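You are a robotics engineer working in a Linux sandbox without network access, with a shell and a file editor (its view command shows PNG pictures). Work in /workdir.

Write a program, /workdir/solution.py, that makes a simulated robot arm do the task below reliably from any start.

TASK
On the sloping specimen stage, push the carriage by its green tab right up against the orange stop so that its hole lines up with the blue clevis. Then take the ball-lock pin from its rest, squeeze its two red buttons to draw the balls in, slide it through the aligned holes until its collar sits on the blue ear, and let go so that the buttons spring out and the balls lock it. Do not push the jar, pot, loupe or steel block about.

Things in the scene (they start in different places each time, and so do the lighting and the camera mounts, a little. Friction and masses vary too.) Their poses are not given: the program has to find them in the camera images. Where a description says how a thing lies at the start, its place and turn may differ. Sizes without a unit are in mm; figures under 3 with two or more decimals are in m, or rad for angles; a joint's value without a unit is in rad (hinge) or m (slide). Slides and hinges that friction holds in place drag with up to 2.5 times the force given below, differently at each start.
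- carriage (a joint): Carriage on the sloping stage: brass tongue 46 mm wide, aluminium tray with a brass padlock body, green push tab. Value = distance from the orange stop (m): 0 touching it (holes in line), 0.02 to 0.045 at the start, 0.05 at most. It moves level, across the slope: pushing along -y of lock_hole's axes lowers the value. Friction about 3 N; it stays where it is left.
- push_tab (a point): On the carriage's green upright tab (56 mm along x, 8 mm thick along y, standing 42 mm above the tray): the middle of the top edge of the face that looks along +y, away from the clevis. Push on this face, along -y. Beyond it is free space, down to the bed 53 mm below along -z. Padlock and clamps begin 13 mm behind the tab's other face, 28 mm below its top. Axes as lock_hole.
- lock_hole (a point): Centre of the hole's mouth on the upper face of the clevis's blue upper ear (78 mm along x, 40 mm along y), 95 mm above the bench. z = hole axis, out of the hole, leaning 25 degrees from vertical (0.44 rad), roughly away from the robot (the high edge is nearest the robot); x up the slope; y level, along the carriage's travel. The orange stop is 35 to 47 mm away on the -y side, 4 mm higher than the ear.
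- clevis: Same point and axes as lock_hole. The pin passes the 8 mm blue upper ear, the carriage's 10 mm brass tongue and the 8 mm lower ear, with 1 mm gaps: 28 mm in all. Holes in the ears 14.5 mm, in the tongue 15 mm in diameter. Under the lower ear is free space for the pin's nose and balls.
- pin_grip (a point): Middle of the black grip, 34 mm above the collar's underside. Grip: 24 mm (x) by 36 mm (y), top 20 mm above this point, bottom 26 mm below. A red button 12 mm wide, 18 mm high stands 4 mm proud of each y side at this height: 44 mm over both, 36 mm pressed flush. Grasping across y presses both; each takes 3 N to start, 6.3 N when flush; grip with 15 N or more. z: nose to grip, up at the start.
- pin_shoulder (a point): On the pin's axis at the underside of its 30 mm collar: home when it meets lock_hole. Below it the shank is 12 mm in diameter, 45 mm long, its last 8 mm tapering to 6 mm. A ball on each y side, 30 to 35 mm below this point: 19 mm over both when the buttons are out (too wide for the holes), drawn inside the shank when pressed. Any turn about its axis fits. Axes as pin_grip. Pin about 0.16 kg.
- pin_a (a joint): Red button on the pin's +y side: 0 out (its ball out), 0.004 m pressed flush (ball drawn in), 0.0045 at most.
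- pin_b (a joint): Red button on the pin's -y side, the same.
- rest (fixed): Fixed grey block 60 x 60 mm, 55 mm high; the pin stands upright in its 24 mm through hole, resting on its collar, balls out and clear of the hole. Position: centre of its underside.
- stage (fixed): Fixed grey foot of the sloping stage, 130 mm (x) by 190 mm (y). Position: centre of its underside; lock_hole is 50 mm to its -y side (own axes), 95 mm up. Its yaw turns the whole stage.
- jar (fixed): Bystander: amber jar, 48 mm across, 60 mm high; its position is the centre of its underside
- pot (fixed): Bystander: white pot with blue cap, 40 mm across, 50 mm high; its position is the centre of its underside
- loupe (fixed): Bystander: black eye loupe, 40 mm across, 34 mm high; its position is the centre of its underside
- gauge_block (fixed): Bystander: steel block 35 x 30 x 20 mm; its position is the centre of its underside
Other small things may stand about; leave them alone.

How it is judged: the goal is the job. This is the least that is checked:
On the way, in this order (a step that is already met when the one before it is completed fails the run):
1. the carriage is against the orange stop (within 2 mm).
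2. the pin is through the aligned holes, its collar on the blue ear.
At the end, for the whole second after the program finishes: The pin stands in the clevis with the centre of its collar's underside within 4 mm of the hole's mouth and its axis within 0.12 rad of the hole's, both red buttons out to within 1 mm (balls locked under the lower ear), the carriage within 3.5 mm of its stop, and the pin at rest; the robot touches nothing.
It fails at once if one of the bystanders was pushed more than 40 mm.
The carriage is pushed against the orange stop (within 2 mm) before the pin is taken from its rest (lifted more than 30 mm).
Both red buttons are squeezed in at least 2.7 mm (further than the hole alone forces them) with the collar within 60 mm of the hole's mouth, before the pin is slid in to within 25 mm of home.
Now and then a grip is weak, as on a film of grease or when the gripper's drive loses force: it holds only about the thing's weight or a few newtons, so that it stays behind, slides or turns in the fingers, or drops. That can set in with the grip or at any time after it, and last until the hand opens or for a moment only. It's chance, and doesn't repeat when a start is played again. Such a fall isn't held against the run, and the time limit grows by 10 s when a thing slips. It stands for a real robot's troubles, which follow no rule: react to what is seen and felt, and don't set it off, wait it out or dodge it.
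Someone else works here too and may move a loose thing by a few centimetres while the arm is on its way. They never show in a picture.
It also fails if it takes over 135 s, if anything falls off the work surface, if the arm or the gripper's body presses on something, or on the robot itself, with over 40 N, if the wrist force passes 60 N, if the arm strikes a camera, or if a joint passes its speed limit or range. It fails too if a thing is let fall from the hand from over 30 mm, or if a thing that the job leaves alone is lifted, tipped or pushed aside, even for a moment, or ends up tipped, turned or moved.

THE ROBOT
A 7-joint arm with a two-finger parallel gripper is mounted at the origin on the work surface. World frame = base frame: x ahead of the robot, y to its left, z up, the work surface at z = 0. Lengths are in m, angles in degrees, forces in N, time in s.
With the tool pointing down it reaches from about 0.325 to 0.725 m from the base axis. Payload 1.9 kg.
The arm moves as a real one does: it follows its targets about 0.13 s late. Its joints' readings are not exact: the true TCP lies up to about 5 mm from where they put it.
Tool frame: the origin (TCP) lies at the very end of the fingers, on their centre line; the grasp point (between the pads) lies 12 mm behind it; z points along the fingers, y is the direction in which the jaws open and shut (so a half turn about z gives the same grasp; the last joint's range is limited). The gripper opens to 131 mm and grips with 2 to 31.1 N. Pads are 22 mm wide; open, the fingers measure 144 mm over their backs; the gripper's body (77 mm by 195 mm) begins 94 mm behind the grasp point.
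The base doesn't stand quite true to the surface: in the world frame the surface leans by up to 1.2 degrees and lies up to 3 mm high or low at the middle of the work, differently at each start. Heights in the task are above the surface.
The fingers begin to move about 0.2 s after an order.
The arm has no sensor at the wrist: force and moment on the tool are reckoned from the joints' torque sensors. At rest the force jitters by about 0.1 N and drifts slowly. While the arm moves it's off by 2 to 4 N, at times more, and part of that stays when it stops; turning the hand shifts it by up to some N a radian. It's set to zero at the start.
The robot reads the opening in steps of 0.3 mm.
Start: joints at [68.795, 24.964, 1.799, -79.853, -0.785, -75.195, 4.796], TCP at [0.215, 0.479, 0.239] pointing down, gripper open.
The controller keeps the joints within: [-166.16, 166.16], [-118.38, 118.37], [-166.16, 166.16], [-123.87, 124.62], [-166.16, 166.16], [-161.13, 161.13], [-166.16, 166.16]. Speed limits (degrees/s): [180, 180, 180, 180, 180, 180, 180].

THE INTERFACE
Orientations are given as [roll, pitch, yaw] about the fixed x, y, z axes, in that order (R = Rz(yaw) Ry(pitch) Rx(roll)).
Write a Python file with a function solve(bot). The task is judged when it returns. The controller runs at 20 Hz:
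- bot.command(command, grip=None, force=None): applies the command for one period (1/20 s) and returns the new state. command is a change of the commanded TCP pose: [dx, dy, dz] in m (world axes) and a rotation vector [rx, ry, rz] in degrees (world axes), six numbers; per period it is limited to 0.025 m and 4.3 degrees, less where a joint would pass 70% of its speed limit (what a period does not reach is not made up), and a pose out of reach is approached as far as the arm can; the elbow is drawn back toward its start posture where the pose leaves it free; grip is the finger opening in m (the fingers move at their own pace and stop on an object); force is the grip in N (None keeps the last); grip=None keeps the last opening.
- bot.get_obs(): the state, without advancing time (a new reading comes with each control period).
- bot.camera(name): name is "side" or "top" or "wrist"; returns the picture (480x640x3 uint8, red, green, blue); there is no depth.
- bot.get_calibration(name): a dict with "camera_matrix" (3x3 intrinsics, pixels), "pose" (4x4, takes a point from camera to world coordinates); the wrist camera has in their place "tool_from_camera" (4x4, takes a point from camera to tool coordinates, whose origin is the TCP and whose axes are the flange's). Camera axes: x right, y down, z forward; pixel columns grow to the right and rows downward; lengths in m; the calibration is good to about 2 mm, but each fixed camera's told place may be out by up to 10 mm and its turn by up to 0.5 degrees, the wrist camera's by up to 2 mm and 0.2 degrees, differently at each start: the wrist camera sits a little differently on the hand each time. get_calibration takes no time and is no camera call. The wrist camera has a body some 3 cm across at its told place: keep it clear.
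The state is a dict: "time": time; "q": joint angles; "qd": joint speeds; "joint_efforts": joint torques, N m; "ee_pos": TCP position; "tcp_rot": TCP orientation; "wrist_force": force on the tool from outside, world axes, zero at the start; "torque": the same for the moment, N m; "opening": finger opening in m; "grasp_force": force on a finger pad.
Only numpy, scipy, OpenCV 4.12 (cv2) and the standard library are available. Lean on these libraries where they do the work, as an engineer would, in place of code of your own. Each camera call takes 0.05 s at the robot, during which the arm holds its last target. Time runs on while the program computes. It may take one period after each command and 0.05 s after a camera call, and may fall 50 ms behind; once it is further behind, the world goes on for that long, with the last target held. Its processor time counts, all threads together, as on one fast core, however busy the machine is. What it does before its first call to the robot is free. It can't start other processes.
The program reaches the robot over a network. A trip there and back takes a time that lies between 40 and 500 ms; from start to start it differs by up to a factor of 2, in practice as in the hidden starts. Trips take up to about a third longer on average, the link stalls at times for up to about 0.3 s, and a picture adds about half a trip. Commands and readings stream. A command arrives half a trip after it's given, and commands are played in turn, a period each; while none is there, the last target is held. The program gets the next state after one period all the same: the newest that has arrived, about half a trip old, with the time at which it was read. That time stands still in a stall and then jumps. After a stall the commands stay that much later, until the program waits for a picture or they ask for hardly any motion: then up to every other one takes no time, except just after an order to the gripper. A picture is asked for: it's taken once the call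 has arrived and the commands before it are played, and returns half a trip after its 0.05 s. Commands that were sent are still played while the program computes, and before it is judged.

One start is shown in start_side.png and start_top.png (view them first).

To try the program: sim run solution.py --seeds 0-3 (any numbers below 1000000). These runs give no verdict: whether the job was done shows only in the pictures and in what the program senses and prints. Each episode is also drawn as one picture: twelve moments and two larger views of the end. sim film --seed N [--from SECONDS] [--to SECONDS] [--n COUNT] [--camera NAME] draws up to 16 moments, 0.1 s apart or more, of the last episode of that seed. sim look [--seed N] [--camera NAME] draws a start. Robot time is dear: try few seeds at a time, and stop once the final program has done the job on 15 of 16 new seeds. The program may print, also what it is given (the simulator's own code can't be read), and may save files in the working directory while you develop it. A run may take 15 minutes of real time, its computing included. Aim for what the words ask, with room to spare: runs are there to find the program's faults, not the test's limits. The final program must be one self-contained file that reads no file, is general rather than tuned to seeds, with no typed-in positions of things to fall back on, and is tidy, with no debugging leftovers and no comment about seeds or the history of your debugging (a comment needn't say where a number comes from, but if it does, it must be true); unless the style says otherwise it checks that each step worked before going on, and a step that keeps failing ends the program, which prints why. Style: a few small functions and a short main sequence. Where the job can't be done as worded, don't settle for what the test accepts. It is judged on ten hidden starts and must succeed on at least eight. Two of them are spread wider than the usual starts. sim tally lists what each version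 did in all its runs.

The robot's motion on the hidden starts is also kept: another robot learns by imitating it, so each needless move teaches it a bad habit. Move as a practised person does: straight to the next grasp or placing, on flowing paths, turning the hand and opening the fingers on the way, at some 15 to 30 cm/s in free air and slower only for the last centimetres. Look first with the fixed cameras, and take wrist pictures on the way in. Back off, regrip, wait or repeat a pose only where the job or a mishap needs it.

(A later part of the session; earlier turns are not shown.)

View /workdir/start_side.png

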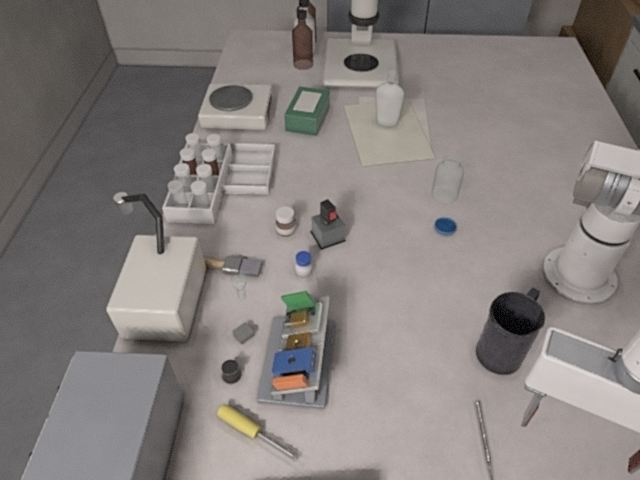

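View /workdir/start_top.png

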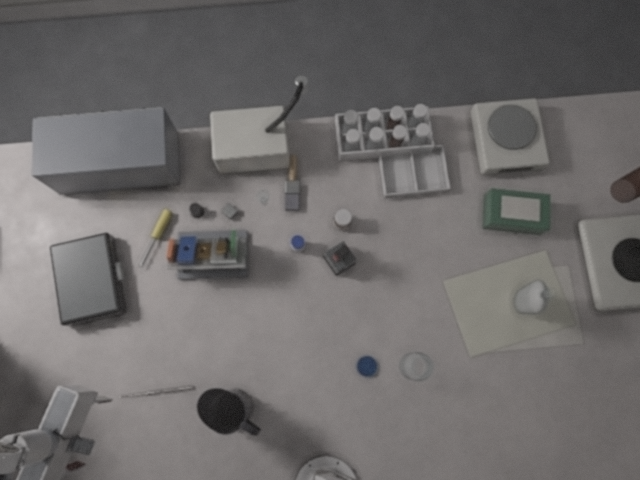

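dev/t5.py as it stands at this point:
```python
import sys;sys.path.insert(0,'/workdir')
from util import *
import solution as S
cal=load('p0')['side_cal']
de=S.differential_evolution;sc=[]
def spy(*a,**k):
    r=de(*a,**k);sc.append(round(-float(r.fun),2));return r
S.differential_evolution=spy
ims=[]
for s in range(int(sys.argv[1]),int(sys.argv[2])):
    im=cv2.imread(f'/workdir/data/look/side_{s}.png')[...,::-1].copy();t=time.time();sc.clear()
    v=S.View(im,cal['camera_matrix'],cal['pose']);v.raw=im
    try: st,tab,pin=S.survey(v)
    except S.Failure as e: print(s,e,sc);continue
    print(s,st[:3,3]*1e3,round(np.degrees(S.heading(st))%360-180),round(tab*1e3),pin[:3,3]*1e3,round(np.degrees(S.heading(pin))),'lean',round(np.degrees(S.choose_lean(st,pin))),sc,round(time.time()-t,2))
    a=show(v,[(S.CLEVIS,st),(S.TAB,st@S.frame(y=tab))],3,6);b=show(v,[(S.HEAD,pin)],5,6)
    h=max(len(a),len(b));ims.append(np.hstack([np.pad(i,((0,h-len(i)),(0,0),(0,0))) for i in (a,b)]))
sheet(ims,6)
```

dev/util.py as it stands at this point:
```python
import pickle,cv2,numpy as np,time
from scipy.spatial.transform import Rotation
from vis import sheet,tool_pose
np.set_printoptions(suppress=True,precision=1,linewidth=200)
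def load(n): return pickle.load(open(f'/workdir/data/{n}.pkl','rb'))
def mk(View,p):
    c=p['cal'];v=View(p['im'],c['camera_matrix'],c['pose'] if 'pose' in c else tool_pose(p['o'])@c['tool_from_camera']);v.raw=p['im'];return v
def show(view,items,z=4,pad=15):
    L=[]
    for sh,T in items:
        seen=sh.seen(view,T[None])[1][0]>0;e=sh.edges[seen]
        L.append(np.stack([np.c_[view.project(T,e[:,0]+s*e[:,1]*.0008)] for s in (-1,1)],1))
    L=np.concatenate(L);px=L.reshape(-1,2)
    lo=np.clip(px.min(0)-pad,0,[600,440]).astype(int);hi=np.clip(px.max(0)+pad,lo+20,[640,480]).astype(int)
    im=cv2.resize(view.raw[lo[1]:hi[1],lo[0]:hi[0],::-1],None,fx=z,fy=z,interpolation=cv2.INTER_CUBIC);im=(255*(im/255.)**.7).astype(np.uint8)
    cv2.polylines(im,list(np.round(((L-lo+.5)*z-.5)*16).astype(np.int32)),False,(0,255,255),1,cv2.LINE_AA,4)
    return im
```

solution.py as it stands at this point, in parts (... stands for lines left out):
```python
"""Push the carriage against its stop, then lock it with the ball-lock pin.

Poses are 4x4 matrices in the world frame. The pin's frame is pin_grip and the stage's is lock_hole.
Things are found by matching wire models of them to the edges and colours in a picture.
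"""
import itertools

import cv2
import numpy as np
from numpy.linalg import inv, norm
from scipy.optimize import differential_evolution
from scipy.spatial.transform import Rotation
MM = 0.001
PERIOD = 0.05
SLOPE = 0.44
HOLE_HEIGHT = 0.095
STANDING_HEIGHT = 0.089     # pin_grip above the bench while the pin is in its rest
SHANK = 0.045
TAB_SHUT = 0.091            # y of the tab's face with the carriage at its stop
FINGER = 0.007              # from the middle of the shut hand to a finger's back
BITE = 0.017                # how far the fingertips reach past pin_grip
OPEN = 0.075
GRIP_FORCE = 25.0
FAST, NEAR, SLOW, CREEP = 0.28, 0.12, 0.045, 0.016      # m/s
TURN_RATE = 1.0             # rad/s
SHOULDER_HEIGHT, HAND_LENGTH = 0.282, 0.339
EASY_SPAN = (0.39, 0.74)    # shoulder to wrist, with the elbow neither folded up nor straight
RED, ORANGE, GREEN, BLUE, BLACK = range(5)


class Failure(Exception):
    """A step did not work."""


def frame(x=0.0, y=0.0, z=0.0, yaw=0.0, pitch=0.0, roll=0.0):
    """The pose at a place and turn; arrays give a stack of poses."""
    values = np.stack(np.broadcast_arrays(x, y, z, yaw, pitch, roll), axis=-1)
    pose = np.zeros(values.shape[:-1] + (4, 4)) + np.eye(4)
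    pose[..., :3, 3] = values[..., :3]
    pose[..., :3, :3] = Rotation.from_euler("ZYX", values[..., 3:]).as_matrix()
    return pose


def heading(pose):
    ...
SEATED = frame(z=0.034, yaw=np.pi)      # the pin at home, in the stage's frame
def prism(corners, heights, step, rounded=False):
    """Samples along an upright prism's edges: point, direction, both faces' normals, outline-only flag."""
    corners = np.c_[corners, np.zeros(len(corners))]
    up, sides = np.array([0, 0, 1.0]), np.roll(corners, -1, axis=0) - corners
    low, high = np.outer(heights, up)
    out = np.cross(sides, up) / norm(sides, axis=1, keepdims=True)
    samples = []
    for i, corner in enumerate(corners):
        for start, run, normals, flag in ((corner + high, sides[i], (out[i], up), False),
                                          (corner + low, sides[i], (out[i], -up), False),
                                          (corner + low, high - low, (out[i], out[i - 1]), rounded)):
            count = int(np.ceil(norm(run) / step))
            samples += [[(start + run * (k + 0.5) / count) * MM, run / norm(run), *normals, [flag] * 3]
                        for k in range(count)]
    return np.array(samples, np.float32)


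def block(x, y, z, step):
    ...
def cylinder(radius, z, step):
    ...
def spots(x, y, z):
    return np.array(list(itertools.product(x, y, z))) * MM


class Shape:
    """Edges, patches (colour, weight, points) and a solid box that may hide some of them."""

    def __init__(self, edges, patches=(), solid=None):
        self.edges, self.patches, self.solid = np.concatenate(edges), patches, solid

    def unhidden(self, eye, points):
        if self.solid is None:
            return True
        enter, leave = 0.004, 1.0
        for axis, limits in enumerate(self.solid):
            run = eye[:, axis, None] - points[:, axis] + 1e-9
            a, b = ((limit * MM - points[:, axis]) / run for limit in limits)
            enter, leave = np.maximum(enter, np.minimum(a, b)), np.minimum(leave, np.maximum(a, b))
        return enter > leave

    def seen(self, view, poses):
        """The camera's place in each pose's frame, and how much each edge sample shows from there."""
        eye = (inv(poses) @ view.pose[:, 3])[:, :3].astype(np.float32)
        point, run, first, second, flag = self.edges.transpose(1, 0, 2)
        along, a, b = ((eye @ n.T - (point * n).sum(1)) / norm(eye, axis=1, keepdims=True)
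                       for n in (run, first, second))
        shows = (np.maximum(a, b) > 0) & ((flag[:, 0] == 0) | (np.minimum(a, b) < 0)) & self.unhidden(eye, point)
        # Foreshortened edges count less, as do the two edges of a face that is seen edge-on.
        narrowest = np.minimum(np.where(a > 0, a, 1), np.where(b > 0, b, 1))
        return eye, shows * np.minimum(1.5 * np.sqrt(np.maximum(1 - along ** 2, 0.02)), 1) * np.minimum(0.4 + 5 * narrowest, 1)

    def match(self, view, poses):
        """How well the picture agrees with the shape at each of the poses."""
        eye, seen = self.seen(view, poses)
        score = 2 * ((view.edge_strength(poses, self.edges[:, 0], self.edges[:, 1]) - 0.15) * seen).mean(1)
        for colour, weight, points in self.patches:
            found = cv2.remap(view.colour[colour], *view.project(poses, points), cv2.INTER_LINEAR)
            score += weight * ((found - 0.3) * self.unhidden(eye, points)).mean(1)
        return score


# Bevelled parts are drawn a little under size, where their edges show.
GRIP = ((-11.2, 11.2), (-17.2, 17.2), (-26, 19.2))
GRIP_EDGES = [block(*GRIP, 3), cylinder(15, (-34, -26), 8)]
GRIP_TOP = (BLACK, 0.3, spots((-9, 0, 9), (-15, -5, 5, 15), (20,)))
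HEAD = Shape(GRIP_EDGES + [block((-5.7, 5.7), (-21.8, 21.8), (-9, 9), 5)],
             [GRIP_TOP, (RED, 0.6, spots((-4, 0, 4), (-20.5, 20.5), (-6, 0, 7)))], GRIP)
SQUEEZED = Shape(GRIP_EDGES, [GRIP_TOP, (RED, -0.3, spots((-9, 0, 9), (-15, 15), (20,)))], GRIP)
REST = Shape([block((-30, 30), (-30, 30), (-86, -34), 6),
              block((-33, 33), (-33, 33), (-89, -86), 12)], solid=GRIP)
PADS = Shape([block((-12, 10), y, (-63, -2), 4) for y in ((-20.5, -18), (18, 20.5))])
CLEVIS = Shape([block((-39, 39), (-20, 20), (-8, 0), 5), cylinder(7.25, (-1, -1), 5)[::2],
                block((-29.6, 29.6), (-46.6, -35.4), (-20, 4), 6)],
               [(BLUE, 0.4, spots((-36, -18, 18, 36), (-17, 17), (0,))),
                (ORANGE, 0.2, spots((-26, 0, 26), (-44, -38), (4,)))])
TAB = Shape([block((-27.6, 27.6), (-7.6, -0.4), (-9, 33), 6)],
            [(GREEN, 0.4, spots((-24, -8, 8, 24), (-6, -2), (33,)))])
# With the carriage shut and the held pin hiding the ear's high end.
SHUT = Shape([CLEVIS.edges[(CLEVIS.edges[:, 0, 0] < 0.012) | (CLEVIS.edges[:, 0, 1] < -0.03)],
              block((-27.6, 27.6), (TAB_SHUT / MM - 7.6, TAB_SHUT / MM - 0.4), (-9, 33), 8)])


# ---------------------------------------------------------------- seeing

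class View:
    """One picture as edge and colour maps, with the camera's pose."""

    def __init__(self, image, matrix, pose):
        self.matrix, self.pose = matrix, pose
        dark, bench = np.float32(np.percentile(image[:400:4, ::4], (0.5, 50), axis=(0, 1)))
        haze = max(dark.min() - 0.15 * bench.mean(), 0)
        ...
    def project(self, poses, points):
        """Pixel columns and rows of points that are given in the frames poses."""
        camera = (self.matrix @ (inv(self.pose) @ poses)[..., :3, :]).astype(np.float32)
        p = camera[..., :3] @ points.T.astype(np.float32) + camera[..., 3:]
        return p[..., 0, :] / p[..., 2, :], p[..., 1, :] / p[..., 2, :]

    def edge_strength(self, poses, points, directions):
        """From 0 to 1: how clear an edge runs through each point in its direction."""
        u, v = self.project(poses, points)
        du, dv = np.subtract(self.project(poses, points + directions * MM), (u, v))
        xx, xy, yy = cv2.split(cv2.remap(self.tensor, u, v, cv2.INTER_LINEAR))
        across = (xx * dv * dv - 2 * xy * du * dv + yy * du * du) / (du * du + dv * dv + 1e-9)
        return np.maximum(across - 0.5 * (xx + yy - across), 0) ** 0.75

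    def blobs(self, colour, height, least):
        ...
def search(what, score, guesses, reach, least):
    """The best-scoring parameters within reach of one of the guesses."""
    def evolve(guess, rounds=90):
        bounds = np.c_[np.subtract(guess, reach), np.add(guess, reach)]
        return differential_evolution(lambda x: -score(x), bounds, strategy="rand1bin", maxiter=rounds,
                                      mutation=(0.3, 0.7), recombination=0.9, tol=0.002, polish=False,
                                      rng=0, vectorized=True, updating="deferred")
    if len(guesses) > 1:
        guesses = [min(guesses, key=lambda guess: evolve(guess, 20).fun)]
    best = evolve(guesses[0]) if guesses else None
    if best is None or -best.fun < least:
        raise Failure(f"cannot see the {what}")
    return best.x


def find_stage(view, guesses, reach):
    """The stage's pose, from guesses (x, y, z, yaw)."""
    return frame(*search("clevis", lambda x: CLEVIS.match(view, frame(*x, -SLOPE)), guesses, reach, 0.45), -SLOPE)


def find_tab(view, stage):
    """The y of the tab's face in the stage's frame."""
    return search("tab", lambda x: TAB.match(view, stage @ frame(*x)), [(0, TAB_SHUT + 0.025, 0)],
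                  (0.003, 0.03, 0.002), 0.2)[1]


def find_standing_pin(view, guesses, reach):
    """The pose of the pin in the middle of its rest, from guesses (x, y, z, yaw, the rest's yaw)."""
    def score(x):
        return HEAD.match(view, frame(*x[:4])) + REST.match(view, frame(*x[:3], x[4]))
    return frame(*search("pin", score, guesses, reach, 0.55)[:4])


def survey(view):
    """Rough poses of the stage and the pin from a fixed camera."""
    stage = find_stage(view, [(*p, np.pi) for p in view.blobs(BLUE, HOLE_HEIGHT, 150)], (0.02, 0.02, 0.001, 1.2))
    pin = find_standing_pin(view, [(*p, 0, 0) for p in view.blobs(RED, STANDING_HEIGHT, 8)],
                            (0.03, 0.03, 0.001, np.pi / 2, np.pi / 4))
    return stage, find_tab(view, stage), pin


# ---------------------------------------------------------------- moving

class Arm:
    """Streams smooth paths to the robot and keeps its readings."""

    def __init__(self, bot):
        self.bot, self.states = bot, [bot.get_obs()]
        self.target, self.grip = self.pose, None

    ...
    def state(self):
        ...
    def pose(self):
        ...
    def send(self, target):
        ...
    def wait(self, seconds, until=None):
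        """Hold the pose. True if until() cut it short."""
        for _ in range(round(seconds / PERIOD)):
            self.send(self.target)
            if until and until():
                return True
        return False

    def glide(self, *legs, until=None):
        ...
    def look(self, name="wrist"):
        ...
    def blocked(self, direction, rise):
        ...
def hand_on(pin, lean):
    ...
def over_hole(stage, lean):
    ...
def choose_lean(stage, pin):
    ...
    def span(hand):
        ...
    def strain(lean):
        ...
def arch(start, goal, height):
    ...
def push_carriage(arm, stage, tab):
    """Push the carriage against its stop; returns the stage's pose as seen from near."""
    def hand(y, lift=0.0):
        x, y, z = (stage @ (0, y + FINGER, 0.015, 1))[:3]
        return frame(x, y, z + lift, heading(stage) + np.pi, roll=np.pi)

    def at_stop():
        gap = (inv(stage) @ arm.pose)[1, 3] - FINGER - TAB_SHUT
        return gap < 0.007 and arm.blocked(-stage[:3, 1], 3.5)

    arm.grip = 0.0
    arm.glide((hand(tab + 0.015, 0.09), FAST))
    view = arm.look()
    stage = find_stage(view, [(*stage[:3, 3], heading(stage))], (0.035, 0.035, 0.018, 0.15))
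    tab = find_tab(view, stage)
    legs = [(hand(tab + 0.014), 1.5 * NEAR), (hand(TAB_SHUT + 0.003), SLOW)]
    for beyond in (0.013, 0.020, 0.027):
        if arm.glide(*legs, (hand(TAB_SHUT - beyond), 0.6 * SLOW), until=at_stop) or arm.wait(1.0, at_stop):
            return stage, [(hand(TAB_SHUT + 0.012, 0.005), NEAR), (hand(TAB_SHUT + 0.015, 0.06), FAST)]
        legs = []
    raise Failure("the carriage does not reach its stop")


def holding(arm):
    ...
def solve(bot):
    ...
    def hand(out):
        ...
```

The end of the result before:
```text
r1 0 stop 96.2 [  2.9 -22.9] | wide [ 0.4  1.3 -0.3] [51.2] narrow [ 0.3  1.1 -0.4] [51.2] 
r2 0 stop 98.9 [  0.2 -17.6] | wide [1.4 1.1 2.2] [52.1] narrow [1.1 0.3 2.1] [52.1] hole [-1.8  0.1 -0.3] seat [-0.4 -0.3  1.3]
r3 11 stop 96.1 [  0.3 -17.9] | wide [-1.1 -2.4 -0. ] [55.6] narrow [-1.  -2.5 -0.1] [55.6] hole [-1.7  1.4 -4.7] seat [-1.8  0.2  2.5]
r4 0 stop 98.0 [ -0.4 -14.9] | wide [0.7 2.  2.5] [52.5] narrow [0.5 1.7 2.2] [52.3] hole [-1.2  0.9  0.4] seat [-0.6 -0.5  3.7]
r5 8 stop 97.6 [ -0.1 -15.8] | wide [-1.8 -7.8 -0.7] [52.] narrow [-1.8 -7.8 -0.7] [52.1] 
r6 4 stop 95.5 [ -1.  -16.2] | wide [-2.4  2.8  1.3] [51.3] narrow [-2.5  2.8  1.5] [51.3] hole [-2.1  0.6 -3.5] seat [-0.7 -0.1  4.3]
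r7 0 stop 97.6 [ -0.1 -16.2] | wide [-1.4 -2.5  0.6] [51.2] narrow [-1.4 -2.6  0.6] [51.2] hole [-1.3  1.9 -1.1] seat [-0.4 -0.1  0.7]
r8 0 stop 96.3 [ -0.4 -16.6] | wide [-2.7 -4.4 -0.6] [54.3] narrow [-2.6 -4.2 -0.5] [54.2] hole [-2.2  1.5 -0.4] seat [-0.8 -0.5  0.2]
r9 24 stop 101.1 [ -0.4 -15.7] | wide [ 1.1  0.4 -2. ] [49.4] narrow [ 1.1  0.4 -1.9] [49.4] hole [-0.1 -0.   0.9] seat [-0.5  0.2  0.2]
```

```bash
cd /workdir; cp solution.py dev/v1.py; cat > solution.py <<'E'
"""Push the carriage against its stop, then lock it with the ball-lock pin.

Poses are 4x4 matrices. The pin's frame is pin_grip, the stage's is lock_hole and the hand's is the TCP.
Things are found by matching wire models of them to the edges and colours of a picture.
"""
import itertools

import cv2
import numpy as np
from numpy.linalg import inv, norm
from scipy.optimize import differential_evolution
from scipy.spatial.transform import Rotation

MM = 0.001
PERIOD = 0.05
TRIES = 5

SLOPE = 0.44
HOLE_HEIGHT = 0.095
STANDING_HEIGHT = 0.089     # of pin_grip above the bench, with the pin in its rest
SHANK_LENGTH = 0.045
TAB_SHUT = 0.091            # y of the tab's face with the carriage at its stop
CARRY_HEIGHT = 0.24         # of pin_grip, so that the nose clears the tab

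FINGER = 0.0065             # a finger's thickness
BITE = 0.017                # how far the fingertips reach past pin_grip
OPEN, AJAR = 0.075, 0.06
GRIP_FORCE = 25.0
FAST, NEAR, SLOW, CREEP = 0.28, 0.16, 0.045, 0.016      # m/s
TURN_RATE = 1.0             # rad/s
SHOULDER_HEIGHT, HAND_LENGTH = 0.282, 0.339
EASY_SPAN = (0.39, 0.74)    # from shoulder to wrist, with the elbow neither folded up nor straight

RED, ORANGE, GREEN, BLUE, BLACK = range(5)


class Failure(Exception):
    """A step did not work."""


def frame(x=0.0, y=0.0, z=0.0, yaw=0.0, pitch=0.0, roll=0.0):
    """The pose at a place and turn; arrays give a stack of poses."""
    values = np.stack(np.broadcast_arrays(x, y, z, yaw, pitch, roll), axis=-1)
    pose = np.zeros(values.shape[:-1] + (4, 4)) + np.eye(4)
    pose[..., :3, 3] = values[..., :3]
    pose[..., :3, :3] = Rotation.from_euler("ZYX", values[..., 3:]).as_matrix()
    return pose


def heading(pose):
    """The yaw of a pose whose y axis is about level."""
    return np.arctan2(-pose[0, 1], pose[1, 1])


def angle_between(a, b):
    return Rotation.from_matrix(a[:3, :3].T @ b[:3, :3]).magnitude()


def apart(a, b):
    """The level distance between two poses."""
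    return norm((a - b)[:2, 3])


SEATED = frame(z=0.034, yaw=np.pi)      # the pin at home, in the stage's frame


# ---------------------------------------------------------------- wire models (sizes in mm)

def prism(corners, heights, step, rounded=False):
    """Samples along an upright prism's edges: point, direction, both faces' normals, outline-only flag."""
    corners = np.c_[corners, np.zeros(len(corners))]
    up, sides = np.array([0, 0, 1.0]), np.roll(corners, -1, axis=0) - corners
    low, high = np.outer(heights, up)
    out = np.cross(sides, up) / norm(sides, axis=1, keepdims=True)
    samples = []
    for i, corner in enumerate(corners):
        for start, run, normals, flag in ((corner + high, sides[i], (out[i], up), False),
                                          (corner + low, sides[i], (out[i], -up), False),
                                          (corner + low, high - low, (out[i], out[i - 1]), rounded)):
            count = int(np.ceil(norm(run) / step))
            samples += [[(start + run * (k + 0.5) / count) * MM, run / norm(run), *normals, [flag] * 3]
                        for k in range(count)]
    return np.array(samples, np.float32)


def block(x, y, z, step):
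    return prism([(x[0], y[0]), (x[1], y[0]), (x[1], y[1]), (x[0], y[1])], z, step)


def cylinder(radius, z, step):
    angles = np.linspace(0, 2 * np.pi, 16, endpoint=False)
    return prism(radius * np.c_[np.cos(angles), np.sin(angles)], z, step, rounded=True)


def spots(x, y, z):
    return np.array(list(itertools.product(x, y, z))) * MM


class Shape:
    """Edges, coloured patches (colour, weight, points) and a solid box that may hide some of them."""

    def __init__(self, edges, patches=(), solid=None):
        self.edges, self.patches, self.solid = np.concatenate(edges), patches, solid

    def unhidden(self, eye, points):
        if self.solid is None:
            return True
        enter, leave = 0.004, 1.0
        for axis, limits in enumerate(self.solid):
            run = eye[:, axis, None] - points[:, axis] + 1e-9
            a, b = ((limit * MM - points[:, axis]) / run for limit in limits)
            enter, leave = np.maximum(enter, np.minimum(a, b)), np.minimum(leave, np.maximum(a, b))
        return enter > leave

    def showing(self, eye):
        """How much each edge sample counts; less if it is foreshortened or its face is seen edge-on."""
        point, run, first, second, flag = self.edges.transpose(1, 0, 2)
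        along, a, b = ((eye @ n.T - (point * n).sum(1)) / norm(eye, axis=1, keepdims=True)
                       for n in (run, first, second))
        shows = (np.maximum(a, b) > 0) & ((flag[:, 0] == 0) | (np.minimum(a, b) < 0))
        length = np.minimum(1.5 * np.sqrt(np.maximum(1 - along ** 2, 0.02)), 1)
        width = np.minimum(0.4 + 5 * np.minimum(np.where(a > 0, a, 1), np.where(b > 0, b, 1)), 1)
        return (shows & self.unhidden(eye, point)) * length * width

    def match(self, view, poses):
        """How well the picture agrees with the shape at each of the poses."""
        eye = (inv(poses) @ view.pose[:, 3])[:, :3].astype(np.float32)
        strength = view.edge_strength(poses, self.edges[:, 0], self.edges[:, 1])
        score = 2 * ((strength - 0.15) * self.showing(eye)).mean(1)
        for colour, weight, points in self.patches:
            found = cv2.remap(view.colour[colour], *view.project(poses, points), cv2.INTER_LINEAR)
            score += weight * ((found - 0.3) * self.unhidden(eye, points)).mean(1)
        return score


# Bevelled parts are drawn a little under size, where their edges show.
GRIP = ((-11.2, 11.2), (-17.2, 17.2), (-26, 19.2))
GRIP_EDGES = [block(*GRIP, 3), cylinder(15, (-34, -26), 8)]
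GRIP_TOP = (BLACK, 0.3, spots((-9, 0, 9), (-15, -5, 5, 15), (20,)))
HEAD = Shape(GRIP_EDGES + [block((-5.7, 5.7), (-21.8, 21.8), (-9, 9), 5)],
             [GRIP_TOP, (RED, 0.6, spots((-4, 0, 4), (-20.5, 20.5), (-6, 0, 7)))], GRIP)
SQUEEZED = Shape(GRIP_EDGES, [GRIP_TOP, (RED, -0.3, spots((-9, 0, 9), (-15, 15), (20,)))], GRIP)
SHANK = Shape([cylinder(6, (-71, -34), 4)], solid=((-14, 14), (-16, 16), (-34, 19)))
FLANKS = Shape([SHANK.edges], [(BLACK, 0.3, spots((-12, 12), (-14, 0, 14), (-22, -9, 4, 16)))], GRIP)
REST = Shape([block((-30, 30), (-30, 30), (-86, -34), 6), block((-33, 33), (-33, 33), (-89, -86), 12)],
             solid=GRIP)
PAD = Shape([block((-12, 10), (-1.25, 1.25), (-63, -2), 4)])
CLEVIS = Shape([block((-39, 39), (-20, 20), (-8, 0), 5), cylinder(7.25, (-1, -1), 5)[::2],
                block((-29.6, 29.6), (-46.6, -35.4), (-20, 4), 6)],
               [(BLUE, 0.4, spots((-36, -18, 18, 36), (-17, 17), (0,))),
                (ORANGE, 0.2, spots((-26, 0, 26), (-44, -38), (4,)))])
TAB = Shape([block((-27.6, 27.6), (-7.6, -0.4), (-9, 33), 6)],
            [(GREEN, 0.4, spots((-24, -8, 8, 24), (-6, -2), (33,)))])
# The stage with its carriage shut, less the ear's high end, which the held pin hides.
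SHUT = Shape([CLEVIS.edges[(CLEVIS.edges[:, 0, 0] < 0.012) | (CLEVIS.edges[:, 0, 1] < -0.03)],
              block((-27.6, 27.6), (TAB_SHUT / MM - 7.6, TAB_SHUT / MM - 0.4), (-9, 33), 8)])
# Points on the fingers, the underside of the gripper's body and the wrist camera.
HAND_POINTS = np.r_[spots((-11, 11), (-38, 38), (0, -35, -70)),
                    spots((-39, 0, 39), (-98, -50, 0, 50, 98), (-106,)), spots((82,), (-22,), (-164,))]


# ---------------------------------------------------------------- seeing

class View:
    """One picture as edge and colour maps, with the camera's pose."""

    def __init__(self, image, matrix, pose):
        self.matrix, self.pose = matrix, pose
        dark, bench = np.float32(np.percentile(image[:400:4, ::4], (0.5, 50), axis=(0, 1)))
        haze = max(dark.min() - 0.15 * bench.mean(), 0)
        rgb = np.maximum(image.astype(np.float32) - haze, 0) / (bench - haze)
        root = cv2.GaussianBlur(np.sqrt(rgb), (0, 0), 0.6)
        gx, gy = cv2.Scharr(root, -1, 1, 0, scale=1 / 32), cv2.Scharr(root, -1, 0, 1, scale=1 / 32)
        xx, xy, yy = (cv2.transform(g, np.ones((1, 3))) for g in (gx * gx, gx * gy, gy * gy))
        strongest = cv2.blur(cv2.dilate(xx + yy, np.ones((5, 5))), (3, 3)) + 0.03 ** 2
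        self.tensor = cv2.merge([xx / strongest, xy / strongest, yy / strongest])
        r, g, b = cv2.split(cv2.GaussianBlur(rgb, (0, 0), 1.0))
        grey = (r + g + b) / 3
        tints = (r - g - 2 * abs(g - b), r - g - 0.3 * abs(g - b), g - np.maximum(r, b), b - r)
        self.colour = [np.clip(c, 0, 1) for c in [4 * t / (grey + 0.3) for t in tints] + [1.6 - 2 * grey]]

    def project(self, poses, points):
        """Pixel columns and rows of points that are given in the frames poses."""
        camera = (self.matrix @ (inv(self.pose) @ poses)[..., :3, :]).astype(np.float32)
        p = camera[..., :3] @ points.T.astype(np.float32) + camera[..., 3:]
        return p[..., 0, :] / p[..., 2, :], p[..., 1, :] / p[..., 2, :]

    def edge_strength(self, poses, points, directions):
        """From 0 to 1: how clear an edge runs through each point in its direction."""
        u, v = self.project(poses, points)
        du, dv = np.subtract(self.project(poses, points + directions * MM), (u, v))
        xx, xy, yy = cv2.split(cv2.remap(self.tensor, u, v, cv2.INTER_LINEAR))
        across = (xx * dv * dv - 2 * xy * du * dv + yy * du * du) / (du * du + dv * dv + 1e-9)
        return np.maximum(across - 0.5 * (xx + yy - across), 0) ** 0.75

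    def blobs(self, colour, height, areas):
        """Where blobs of a colour and a range of areas lie if they are at this height; only those in reach."""
        _, _, stats, centres = cv2.connectedComponentsWithStats((self.colour[colour] > 0.3).astype(np.uint8))
        centres = centres[[i for i in np.argsort(-stats[:, 4]) if areas[0] <= stats[i, 4] <= areas[1]]]
        rays = np.c_[centres, np.ones(len(centres))] @ (self.pose[:3, :3] @ inv(self.matrix)).T
        points = self.pose[:3, 3] + rays * (height - self.pose[2, 3]) / rays[:, 2:]
        return [p for p in points if 0.25 < norm(p[:2]) < 0.8][:8]


def search(what, score, guesses, reach, least):
    """The best-scoring parameters within reach of one of the guesses."""
    def evolve(guess, rounds=90):
        bounds = np.c_[np.subtract(guess, reach), np.add(guess, reach)]
        return differential_evolution(lambda x: -score(x), bounds, strategy="rand1bin", maxiter=rounds,
                                      mutation=(0.3, 0.7), recombination=0.9, tol=0.002, polish=False,
                                      rng=0, vectorized=True, updating="deferred")
    if len(guesses) > 1:
        guesses = [min(guesses, key=lambda guess: evolve(guess, 20).fun)]
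    best = evolve(guesses[0]) if guesses else None
    if best is None or -best.fun < least:
        raise Failure(f"cannot see the {what}")
    return best.x


def find_stage(view, shape, guesses, reach, least):
    """The stage's pose, from guesses (x, y, z, yaw)."""
    x = search("clevis", lambda x: shape.match(view, frame(*x, -SLOPE)), guesses, reach, least)
    return frame(*x, -SLOPE)


def find_tab(view, stage):
    """The y of the tab's face in the stage's frame."""
    return search("tab", lambda x: TAB.match(view, stage @ frame(*x)), [(0, TAB_SHUT + 0.025, 0)],
                  (0.003, 0.03, 0.002), 0.15)[1]


def find_rest(view, guesses, reach):
    """The pose of the pin in the middle of its rest, from guesses (x, y, z, yaw, the rest's yaw)."""
    def score(x):
        return HEAD.match(view, frame(*x[:4])) + REST.match(view, frame(*x[:3], x[4]))
    return frame(*search("pin in its rest", score, guesses, reach, 0.5)[:4])


def find_standing_pin(view, near, reach):
    """The pose of the pin in the rest or the hole; reach is (x, y, z, yaw[, pitch, roll]) in the frame near."""
    x = search("pin", lambda x: HEAD.match(view, near @ frame(*x)), [np.zeros(len(reach))], reach, 0.35)
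    return near @ frame(*x)


def find_lying_pin(view, places, spread):
    """The pose of the pin lying on its side with its grip near one of the places."""
    def pose(x):
        return frame(*x[:5]) @ frame(yaw=x[5])
    guesses = [(*p, yaw, np.pi / 2, np.pi / 4) for p in places for yaw in np.arange(4) * np.pi / 2]
    return pose(search("fallen pin", lambda x: HEAD.match(view, pose(x)) + FLANKS.match(view, pose(x)),
                       guesses, (0.03, 0.03, spread, 0.9, 0.35, np.pi / 2), 0.5))


def find_held_pin(view, hand, held, opening):
    """The pin's pose in the hand. It is midway between the pads, but may have slid or turned there."""
    def pads(x):
        return sum(PAD.match(view, hand @ frame(*x) @ frame(y=side * (opening / 2 + 1.25 * MM))) for side in (-1, 1))

    def slipped(x):
        return frame(held[0, 3] + x[0], middle, held[2, 3] + x[1], pitch=x[2]) @ frame(*-held[:3, 3]) @ held

    def score(x):
        pins = hand @ slipped(x)
        return SQUEEZED.match(view, pins) + 0.5 * SHANK.match(view, pins) - 0.1 * abs(x[2])

    middle = search("fingers", pads, [(0, 0, 0)], (0.003, 0.004, 0.003), 0)[1]
    return slipped(search("pin in the hand", score, [(0, 0, 0)], (0.015, 0.028, 0.6), 0.25))


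def survey(view):
    """The rough poses of the stage and of the pin in its rest, from a fixed camera."""
    ears = [(*p, np.pi) for p in view.blobs(BLUE, HOLE_HEIGHT, (120, 4000))]
    buttons = [(*p, 0, 0) for p in view.blobs(RED, STANDING_HEIGHT, (8, 400))]
    stage = find_stage(view, CLEVIS, ears, (0.02, 0.02, 0.001, 1.2), 0.4)
    return stage, find_tab(view, stage), find_rest(view, buttons, (0.03, 0.03, 0.001, np.pi / 2, np.pi / 4))


# ---------------------------------------------------------------- moving

def hand_pose(state):
    return frame(*state["ee_pos"], *np.radians(state["tcp_rot"][::-1]))


class Arm:
    """Streams smooth paths to the robot and keeps its readings."""

    def __init__(self, bot):
        self.bot, self.states = bot, [bot.get_obs()]
        self.target = self.pose
        self.grip = None        # the opening that is ordered
        self.held = None        # the pin's pose in the hand, as planned or as last seen

    @property
    def state(self):
        return self.states[-1]

    @property
    def pose(self):
        return hand_pose(self.state)

    def send(self, target):
        turn = Rotation.from_matrix(target[:3, :3] @ self.target[:3, :3].T).as_rotvec(degrees=True)
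        self.states.append(self.bot.command(np.r_[(target - self.target)[:3, 3], turn], self.grip, GRIP_FORCE))
        self.target = target

    def wait(self, seconds, until=None):
        """Hold the pose. True if until() cut it short."""
        for _ in range(round(seconds / PERIOD)):
            self.send(self.target)
            if until and until():
                return True
        return False

    def glide(self, *legs, until=None):
        """Move along legs (pose, speed[, opening]) with rounded corners. True if until() cut it short."""
        start = self.target[:3, :3]
        poses = np.array([self.target] + [leg[0] for leg in legs])
        knots = np.c_[poses[:, :3, 3], Rotation.from_matrix(poses[:, :3, :3] @ start.T).as_rotvec()]
        steps = np.diff(knots, axis=0)
        seconds = np.maximum(norm(steps[:, :3], axis=1) / [leg[1] for leg in legs],
                             norm(steps[:, 3:], axis=1) / TURN_RATE)
        ticks = np.r_[0, np.cumsum(seconds)] / PERIOD
        window = np.hanning(12)[1:-1] / np.hanning(12).sum()
        samples = np.arange(2 - len(window), ticks[-1] + len(window))
        path = np.array([np.convolve(np.interp(samples, ticks, k), window, "valid") for k in knots.T])
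        targets = frame(*path[:3])
        targets[:, :3, :3] = Rotation.from_rotvec(path[3:].T).as_matrix() @ start
        for tick, target in zip(samples + len(window) / 2, targets):
            for begin, leg in zip(ticks, legs):
                if len(leg) > 2 and tick >= begin:
                    self.grip = leg[2]
            self.send(target)
            if until and until():
                return True
        return False

    def carry(self, *legs, until=None):
        """Like glide, with the poses of the held pin."""
        return self.glide(*[(pin @ inv(self.held), speed) for pin, speed in legs], until=until)

    def look(self, name="wrist"):
        if name == "wrist":
            self.wait(0.1)
        image, calibration = self.bot.camera(name), self.bot.get_calibration(name)
        self.states.append(self.bot.get_obs())
        self.target = self.pose
        pose = self.pose @ calibration["tool_from_camera"] if name == "wrist" else calibration["pose"]
        return View(image, calibration["camera_matrix"], pose)

    def look_at_held_pin(self):
        view = self.look()
        self.held = find_held_pin(view, self.pose, self.held, self.state["opening"])
        return view

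    def blocked(self, direction, rise):
        """Whether the force against a direction has grown by rise while the hand stood still."""
        travel = np.array([state["ee_pos"] for state in self.states[-40:]]) @ direction
        force = -np.array([state["wrist_force"] for state in self.states[-40:]]) @ direction
        return force[-1] - force[abs(travel - travel[-1]) < 0.7 * MM].min() > rise

    def has_pin(self):
        return self.grip == 0 and 0.015 < self.state["opening"] < 0.05

    def squeezes_buttons(self):
        return 0.034 < self.state["opening"] < 0.0375

    def grips_firmly(self):
        return self.has_pin() and self.state["grasp_force"] > 0.7 * GRIP_FORCE


def arch(start, goal, height):
    """Fast legs from one pose to another by way of a height; short ways stay lower."""
    distance = apart(start, goal)
    ramp = (goal - start)[:2, 3] * min(0.045 / (distance + 1e-9), 0.4)
    corners = [frame(*side * ramp, np.clip(height - pose[2, 3], 0, 2 * distance)) @ pose
               for side, pose in ((1, start), (-1, goal))]
    return [(corners[0], FAST), (corners[1], FAST), (goal, NEAR)]


def in_hand(lean, bite=BITE):
    """The pin's pose in a hand that grips across its y axis, leaning toward its -x side."""
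    return inv(frame(pitch=-lean, roll=np.pi) @ frame(z=bite))


def overreach(hand):
    """How far a pose of the hand is outside the arm's easy reach."""
    span = norm((hand @ frame(z=-HAND_LENGTH))[:3, 3] - (0, 0, SHOULDER_HEIGHT))
    return max(0, EASY_SPAN[0] - span, span - EASY_SPAN[1])


def awkwardness(hand, stage, rest):
    """A cost for a pose of the hand that is hard to reach, twists the wrist far or comes near a fixture."""
    wrist = (hand @ frame(z=-HAND_LENGTH))[:3, 3]
    twist = abs(heading(frame(yaw=-np.arctan2(wrist[1], wrist[0])) @ hand @ frame(roll=np.pi)))
    points = HAND_POINTS @ hand[:3, :3].T + hand[:3, 3]
    depth = 0
    for base, low, high in ((frame(*stage[:3, 3], heading(stage)), (-75, -60, -200), (75, 150, 45)),
                            (rest, (-45, -45, -200), (45, 45, -30))):
        local = (points - base[:3, 3]) @ base[:3, :3]
        depth += max(0, np.minimum(local - np.multiply(low, MM), np.multiply(high, MM) - local).min(1).max())
    return overreach(hand) + 0.2 * max(0, twist - np.pi / 2) + 2 * depth


def over_hole(stage, held):
    """The pin's pose for a last look at the hole: close above it, and out of the camera's way."""
    return stage @ frame(x=0.012 + 0.06 * angle_between(held, in_hand(0)), z=SHANK_LENGTH + 0.028) @ SEATED


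def choose_grasp(stage, pin):
    """The grasp with the least lean that keeps both the pin and the hole in easy reach."""
    return min((in_hand(lean) for lean in np.arange(0, 0.55, 0.02)),
               key=lambda held: max(overreach(pose @ inv(held)) for pose in (pin, over_hole(stage, held))))


# ---------------------------------------------------------------- the job

def push_carriage(arm, stage, tab):
    """Push the carriage against its stop. Returns the stage as seen from near, and legs that lead away."""
    def hand(face, lift=0.0):
        x, y, z, _ = stage @ (0, face + FINGER, 0.015, 1)
        return frame(x, y, z + lift, heading(stage) + np.pi, roll=np.pi)

    def at_stop():
        gap = (inv(stage) @ arm.pose)[1, 3] - FINGER - TAB_SHUT
        return gap < 0.008 and arm.blocked(-stage[:3, 1], 3.5)

    arm.glide((hand(tab + 0.015, 0.09), FAST, 0))
    view = arm.look()
    stage = find_stage(view, CLEVIS, [(*stage[:3, 3], heading(stage))], (0.04, 0.04, 0.018, 0.2), 0.4)
    legs = [(hand(find_tab(view, stage) + 0.014), NEAR), (hand(TAB_SHUT + 0.003), SLOW)]
    for beyond in (0.012, 0.019, 0.026):    # the wrist yields about 1 mm per N
        if arm.glide(*legs, (hand(TAB_SHUT - beyond), 0.6 * SLOW), until=at_stop) or arm.wait(1.0, at_stop):
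            return stage, [(hand(TAB_SHUT + 0.012, 0.005), NEAR), (hand(TAB_SHUT + 0.015, 0.06), FAST)]
        legs = []
    raise Failure("the carriage does not reach its stop")


def approach(arm, pin, held, way=None, opening=OPEN):
    """Bring the open hand to where a grasp begins, and look."""
    arm.held = held
    start = pin @ inv(held) @ frame(z=-0.09)
    way = way or arch(arm.target, start, 0.2)[:2]
    arm.glide(*way, (start, FAST, opening))
    return arm.look()


def grasp(arm, pin):
    hand = pin @ inv(arm.held)
    if arm.glide((hand @ frame(z=-0.04), NEAR), (hand, 0.7 * NEAR), (hand, SLOW, 0),
                 until=lambda: arm.blocked(hand[:3, 2], 12)) or not arm.wait(1.8, arm.grips_firmly):
        let_go(arm)
        raise Failure("no firm grip on the pin")


def let_go(arm):
    """Take the load off, open the fingers and draw back."""
    here = arm.pose
    arm.glide((here, SLOW), (here @ frame(z=-0.4 * MM), 0.002, AJAR), (here @ frame(z=-0.07), NEAR))


def take_to_hole(arm, stage, pin):
    """Carry the pin from its rest to just above the hole. Returns the stage as seen from there."""
    def slipping():
        still_near = apart(arm.target @ arm.held, pin) < 0.05
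        return not arm.squeezes_buttons() or (still_near and not arm.grips_firmly())

    planned, clear = arm.held, frame(z=SHANK_LENGTH + 0.01) @ pin
    if arm.carry((clear, NEAR), *arch(clear, over_hole(stage, planned), CARRY_HEIGHT), until=slipping):
        raise Failure("the grip gave way")
    view = arm.look_at_held_pin()
    if not arm.squeezes_buttons() or angle_between(planned, arm.held) > 0.15 or arm.held[2, 3] > 0:
        raise Failure("the pin has slipped in the fingers")
    return find_stage(view, SHUT, [(*stage[:3, 3], heading(stage))], (0.008, 0.008, 0.01, 0.04), 0.2)


def slide_in(arm, home):
    """Slide the held pin along its axis to home and let go. True if it was felt to arrive there."""
    def out(hand):
        return (inv(home) @ hand @ arm.held)[2, 3]

    def stopped():
        return not arm.has_pin() or (out(arm.pose) < SHANK_LENGTH + 0.008 and arm.blocked(-home[:3, 2], 5))

    def press(*legs):
        return arm.carry(*[(home @ frame(z=z), speed) for z, speed in legs], until=stopped) or arm.wait(0.9, stopped)

    legs = [(SHANK_LENGTH + 0.014, 0.7 * NEAR), (SHANK_LENGTH + 0.002, SLOW), (SHANK_LENGTH - 0.009, CREEP),
            (0.005, SLOW)]
    felt = press(*[leg for leg in legs if leg[0] < out(arm.target)], (-0.003, CREEP)) or press((-0.008, CREEP))
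    if not arm.has_pin():
        raise Failure("the pin has dropped")
    if not felt:
        arm.look_at_held_pin()
    short = out(arm.pose)
    if short > 0.022:
        arm.carry((home @ frame(z=SHANK_LENGTH + 0.028), 0.5 * NEAR))
        raise Failure("the pin does not go in")
    let_go(arm)
    return felt and short < 0.01


def lock(arm, stage, pin):
    """Grasp the pin, which stands in its rest or part way in the hole, and leave it locked."""
    grasp(arm, pin)
    if apart(pin, stage) < 0.06:
        home = stage @ SEATED @ frame(yaw=heading(inv(stage @ SEATED) @ pin))
    else:
        home = take_to_hole(arm, stage, pin) @ SEATED
    if not slide_in(arm, home):
        raise Failure("the collar was not felt to meet the ear")
    find_standing_pin(arm.look(), home, (0.005, 0.005, 0.006, 0.6))


# ---------------------------------------------------------------- mishaps

def stand_in_rest(arm, stage, rest):
    """Put the held pin back in its rest, from where it can be grasped afresh. Returns its pose."""
    def choose():
        return min((rest @ frame(yaw=spin) for spin in np.radians(np.arange(0, 360, 5))),
                   key=lambda pin: awkwardness(pin @ inv(arm.held), stage, rest)
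                   + 0.02 * angle_between(pin @ inv(arm.held), arm.target))

    home, pin = choose(), arm.target @ arm.held
    if apart(pin, rest) > 0.015 or pin[2, 3] > rest[2, 3] + SHANK_LENGTH - 0.01:
        clear = frame(z=np.clip(0.16 - pin[2, 3], 0, 0.06)) @ pin
        if arm.carry((clear, NEAR), *arch(clear, frame(z=SHANK_LENGTH + 0.035) @ home, CARRY_HEIGHT),
                     until=lambda: not arm.has_pin()):
            raise Failure("the pin has dropped")
        arm.look_at_held_pin()
    slide_in(arm, home)
    return home


def look_for_pin(arm, stage, rest):
    """The pose of the pin, which has left the hand: in its rest, in the hole or lying about."""
    if arm.grip == 0:
        last = [state for state in arm.states if state["grasp_force"] > 1][-1]
        x, y, _ = last["ee_pos"]
        arm.glide((frame(z=0.03) @ arm.target, NEAR, OPEN), (frame(x, y, 0.22, np.arctan2(y, x), roll=np.pi), FAST))
    view = arm.look()
    for near, reach in ((rest, (0.012, 0.012, 0.005, np.pi / 2)),
                        (stage @ frame(z=0.017) @ SEATED, (0.012, 0.012, 0.02, np.pi / 2, 0.2, 0.2))):
        try:
            return find_standing_pin(view, near, reach)
        except Failure:
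            pass
    height = (stage[2, 3] - HOLE_HEIGHT + rest[2, 3] - STANDING_HEIGHT) / 2 + 0.016
    for name in ("wrist", "side", "top"):
        view = view if name == "wrist" else arm.look(name)
        try:
            return find_lying_pin(view, view.blobs(RED, height, (4, 400)), 0.008)
        except Failure:
            pass
    raise Failure("cannot find the pin")


def pick_up(arm, stage, rest, pin):
    """Grasp the lying pin at a slant from its top end, so that it can be stood upright."""
    def cost(held):
        hand = pin @ inv(held)
        tilt = np.arccos(-hand[2, 2])
        return awkwardness(hand, stage, rest) + abs(hand[2, 1]) + max(0, tilt - 0.72) - 0.02 * tilt

    held = min((in_hand(side * lean, 0.006) @ frame(yaw=quarter * np.pi / 2)
                for quarter in range(4) for side in (-1, 1) for lean in np.arange(0.6, 1.3, 0.05)), key=cost)
    seen = find_lying_pin(approach(arm, pin, held, opening=AJAR), [pin[:3, 3]], 0.008)
    grasp(arm, min(seen, seen @ frame(yaw=np.pi), key=lambda pose: angle_between(pose, pin)))


def regain(arm, stage, rest):
    """Get the pin to stand in its rest or in the hole with the hand ready above it. Returns its pose."""
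    if not arm.has_pin():
        pin = look_for_pin(arm, stage, rest)
        if pin[2, 2] < 0.7:
            pick_up(arm, stage, rest, pin)
    if arm.has_pin():
        pin = stand_in_rest(arm, stage, rest)
    pin = pin @ frame(yaw=np.pi * round((np.arctan2(pin[1, 3], pin[0, 3]) - heading(pin)) / np.pi))
    return find_standing_pin(approach(arm, pin, choose_grasp(stage, pin)), pin, (0.012, 0.012, 0.005, 0.6))


def do_job(arm):
    stage, tab, rest = survey(arm.look("side"))
    stage, way = push_carriage(arm, stage, tab)
    view = approach(arm, rest, choose_grasp(stage, rest), way)
    rest = find_rest(view, [(*rest[:3, 3], heading(rest), 0)], (0.04, 0.04, 0.018, 0.5, np.pi / 4))
    for attempt in range(TRIES):
        try:
            return lock(arm, stage, regain(arm, stage, rest) if attempt else rest)
        except Failure as trouble:
            print(f"Try {attempt + 1}: {trouble}.")
    raise Failure(f"the pin is not locked after {TRIES} tries")


def solve(bot):
    try:
        do_job(Arm(bot))
        print("The pin is locked.")
    except Failure as trouble:
        print(f"Stopped: {trouble}.")
E
sed -i 's/seen=sh.seen(view,T\[None\])\[1\]\[0\]>0;/seen=sh.showing((np.linalg.inv(T)@view.pose[:,3])[None,:3])[0]>0;/' dev/util.py
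cat > dev/t7.py <<'E'
import sys;sys.path.insert(0,'/workdir')
from util import *
import solution as S
from solution import *
sc=[];de=S.differential_evolution
def spy(*a,**k):
    r=de(*a,**k)
    if k['maxiter']>20: sc.append(round(-float(r.fun),2))
    return r
S.differential_evolution=spy
def tr(f,*a):
    try: return f(*a)
    except Failure: return np.eye(4)
for n in sys.argv[1:]:
    d=load(n);P=d['pics'];L=[l[2] for l in d['log']];sc.clear()
    st,tab,pin0=survey(mk(View,P[0]))
    st=find_stage(mk(View,P[1]),CLEVIS,[(*st[:3,3],heading(st))],(.04,.04,.018,.2),0);find_tab(mk(View,P[1]),st)
    v=mk(View,P[2])
    j=next(i for i in range(P[2]['i'],len(L)) if L[i]['grasp_force']>15);G=tool_pose(L[j+1])
    pin=find_rest(v,[(*pin0[:3,3],heading(pin0),0)],(0.04, 0.04, 0.018, 0.5, np.pi / 4));sc.append('rest:');tr(find_standing_pin,v,pin,(0.012, 0.012, 0.005, np.pi / 2))
    lean=np.arccos(-G[2,2])
    v=mk(View,P[3]);tool=tool_pose(P[3]['o']);sc.append('held:')
    H=find_held_pin(v,tool,in_hand(lean),P[3]['o']['opening'])
    s2=find_stage(v,SHUT,[(*st[:3, 3], heading(st))], (0.008, 0.008, 0.01, 0.04), 0)
    k=max(i for i in range(len(L)) if L[i]['grasp_force']>20);sc.append('end:')
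    e=tr(find_standing_pin,mk(View,P[4]),s2@SEATED,(.005,.005,.006,.6));sc.append('false:')
    tr(find_standing_pin,mk(View,P[1]),st@frame(z=.017)@SEATED,(0.012, 0.012, 0.02, np.pi / 2, 0.2, 0.2))
    tr(find_standing_pin,mk(View,P[3]),pin,(0.012, 0.012, 0.005, np.pi / 2))
    print(n,round(np.degrees(lean)),H[:3,3]*1e3,round(np.degrees(angle_between(H,in_hand(lean))),1),'seat',(inv(s2)@tool_pose(L[k])@H@inv(SEATED))[:3,3]*1e3,'end',(inv(s2@SEATED)@e)[:3,3]*1e3,*sc)
E
cd dev; python3 t7.py r2 r3 r4 r6 r7 r8 r9; python3 t5.py 0 24 | awk '{print}' | cut -c1-220
```

```text
r2 0 [  1.3  -0.3 -17.8] 2.2 seat [-0.7 -0.2  1.7] end [ 1.  -2.2 -3.1] 0.93 0.66 1.05 1.0 0.59 1.02 rest: 0.65 held: 0.58 0.51 0.51 end: 0.55 false: 0.18 -0.29
r3 11 [ -1.6   0.3 -14.7] 0.0 seat [-1.6  0.2  2.2] end [ 0.  -0.6 -3.6] 0.79 0.61 0.86 0.95 0.57 0.89 rest: 0.64 held: 0.47 0.56 0.43 end: 0.6 false: 0.12 -0.22
r4 0 [  0.7   0.3 -19.1] 2.5 seat [-0.7 -0.5  4.4] end [ 5.  -2.5 -4.6] 0.84 0.7 1.04 0.94 0.56 1.0 rest: 0.63 held: 0.54 0.52 0.47 end: 0.62 false: 0.18 -0.3
r6 4 [ -2.6   1.  -19. ] 1.1 seat [-0.7  0.2  3.3] end [ 4.8 -0.5 -5.3] 0.86 0.62 0.84 0.85 0.48 0.8 rest: 0.53 held: 0.45 0.5 0.43 end: 0.5 false: 0.09 -0.15
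r7 0 [ -1.4  -0.9 -14.5] 0.4 seat [-0.5 -0.2  0.7] end [ 3.  -2.8 -5.8] 0.85 0.51 0.92 0.98 0.61 1.11 rest: 0.75 held: 0.63 0.51 0.47 end: 0.62 false: 0.15 -0.29
r8 0 [ -2.7   0.6 -12.5] 0.7 seat [-0.8 -0.5 -0.3] end [ 1.9 -1.9 -0. ] 0.95 0.65 0.89 1.01 0.59 0.9 rest: 0.62 held: 0.53 0.54 0.49 end: 0.67 false: 0.2 -0.29
r9 24 [  1.1  -1.6 -17. ] 1.6 seat [-0.3  0.1  0.2] end [ 5. -2.  6.] 0.77 0.39 1.06 0.98 0.54 0.88 rest: 0.6 held: 0.58 0.49 0.45 end: 0.58 false: 0.17 -0.29
Traceback (most recent call last):
  File "/workdir/dev/t5.py", line 15, in <module>
    print(s,st[:3,3]*1e3,round(np.degrees(S.heading(st))%360-180),round(tab*1e3),pin[:3,3]*1e3,round(np.degrees(S.heading(pin))),'lean',round(np.degrees(S.choose_lean(st,pin))),sc,round(time.time()-t,2))
                                                                                                                                                         ^^^^^^^^^^^^^
AttributeError: module 'solution' has no attribute 'choose_lean'. Did you mean: 'choose_grasp'?
```

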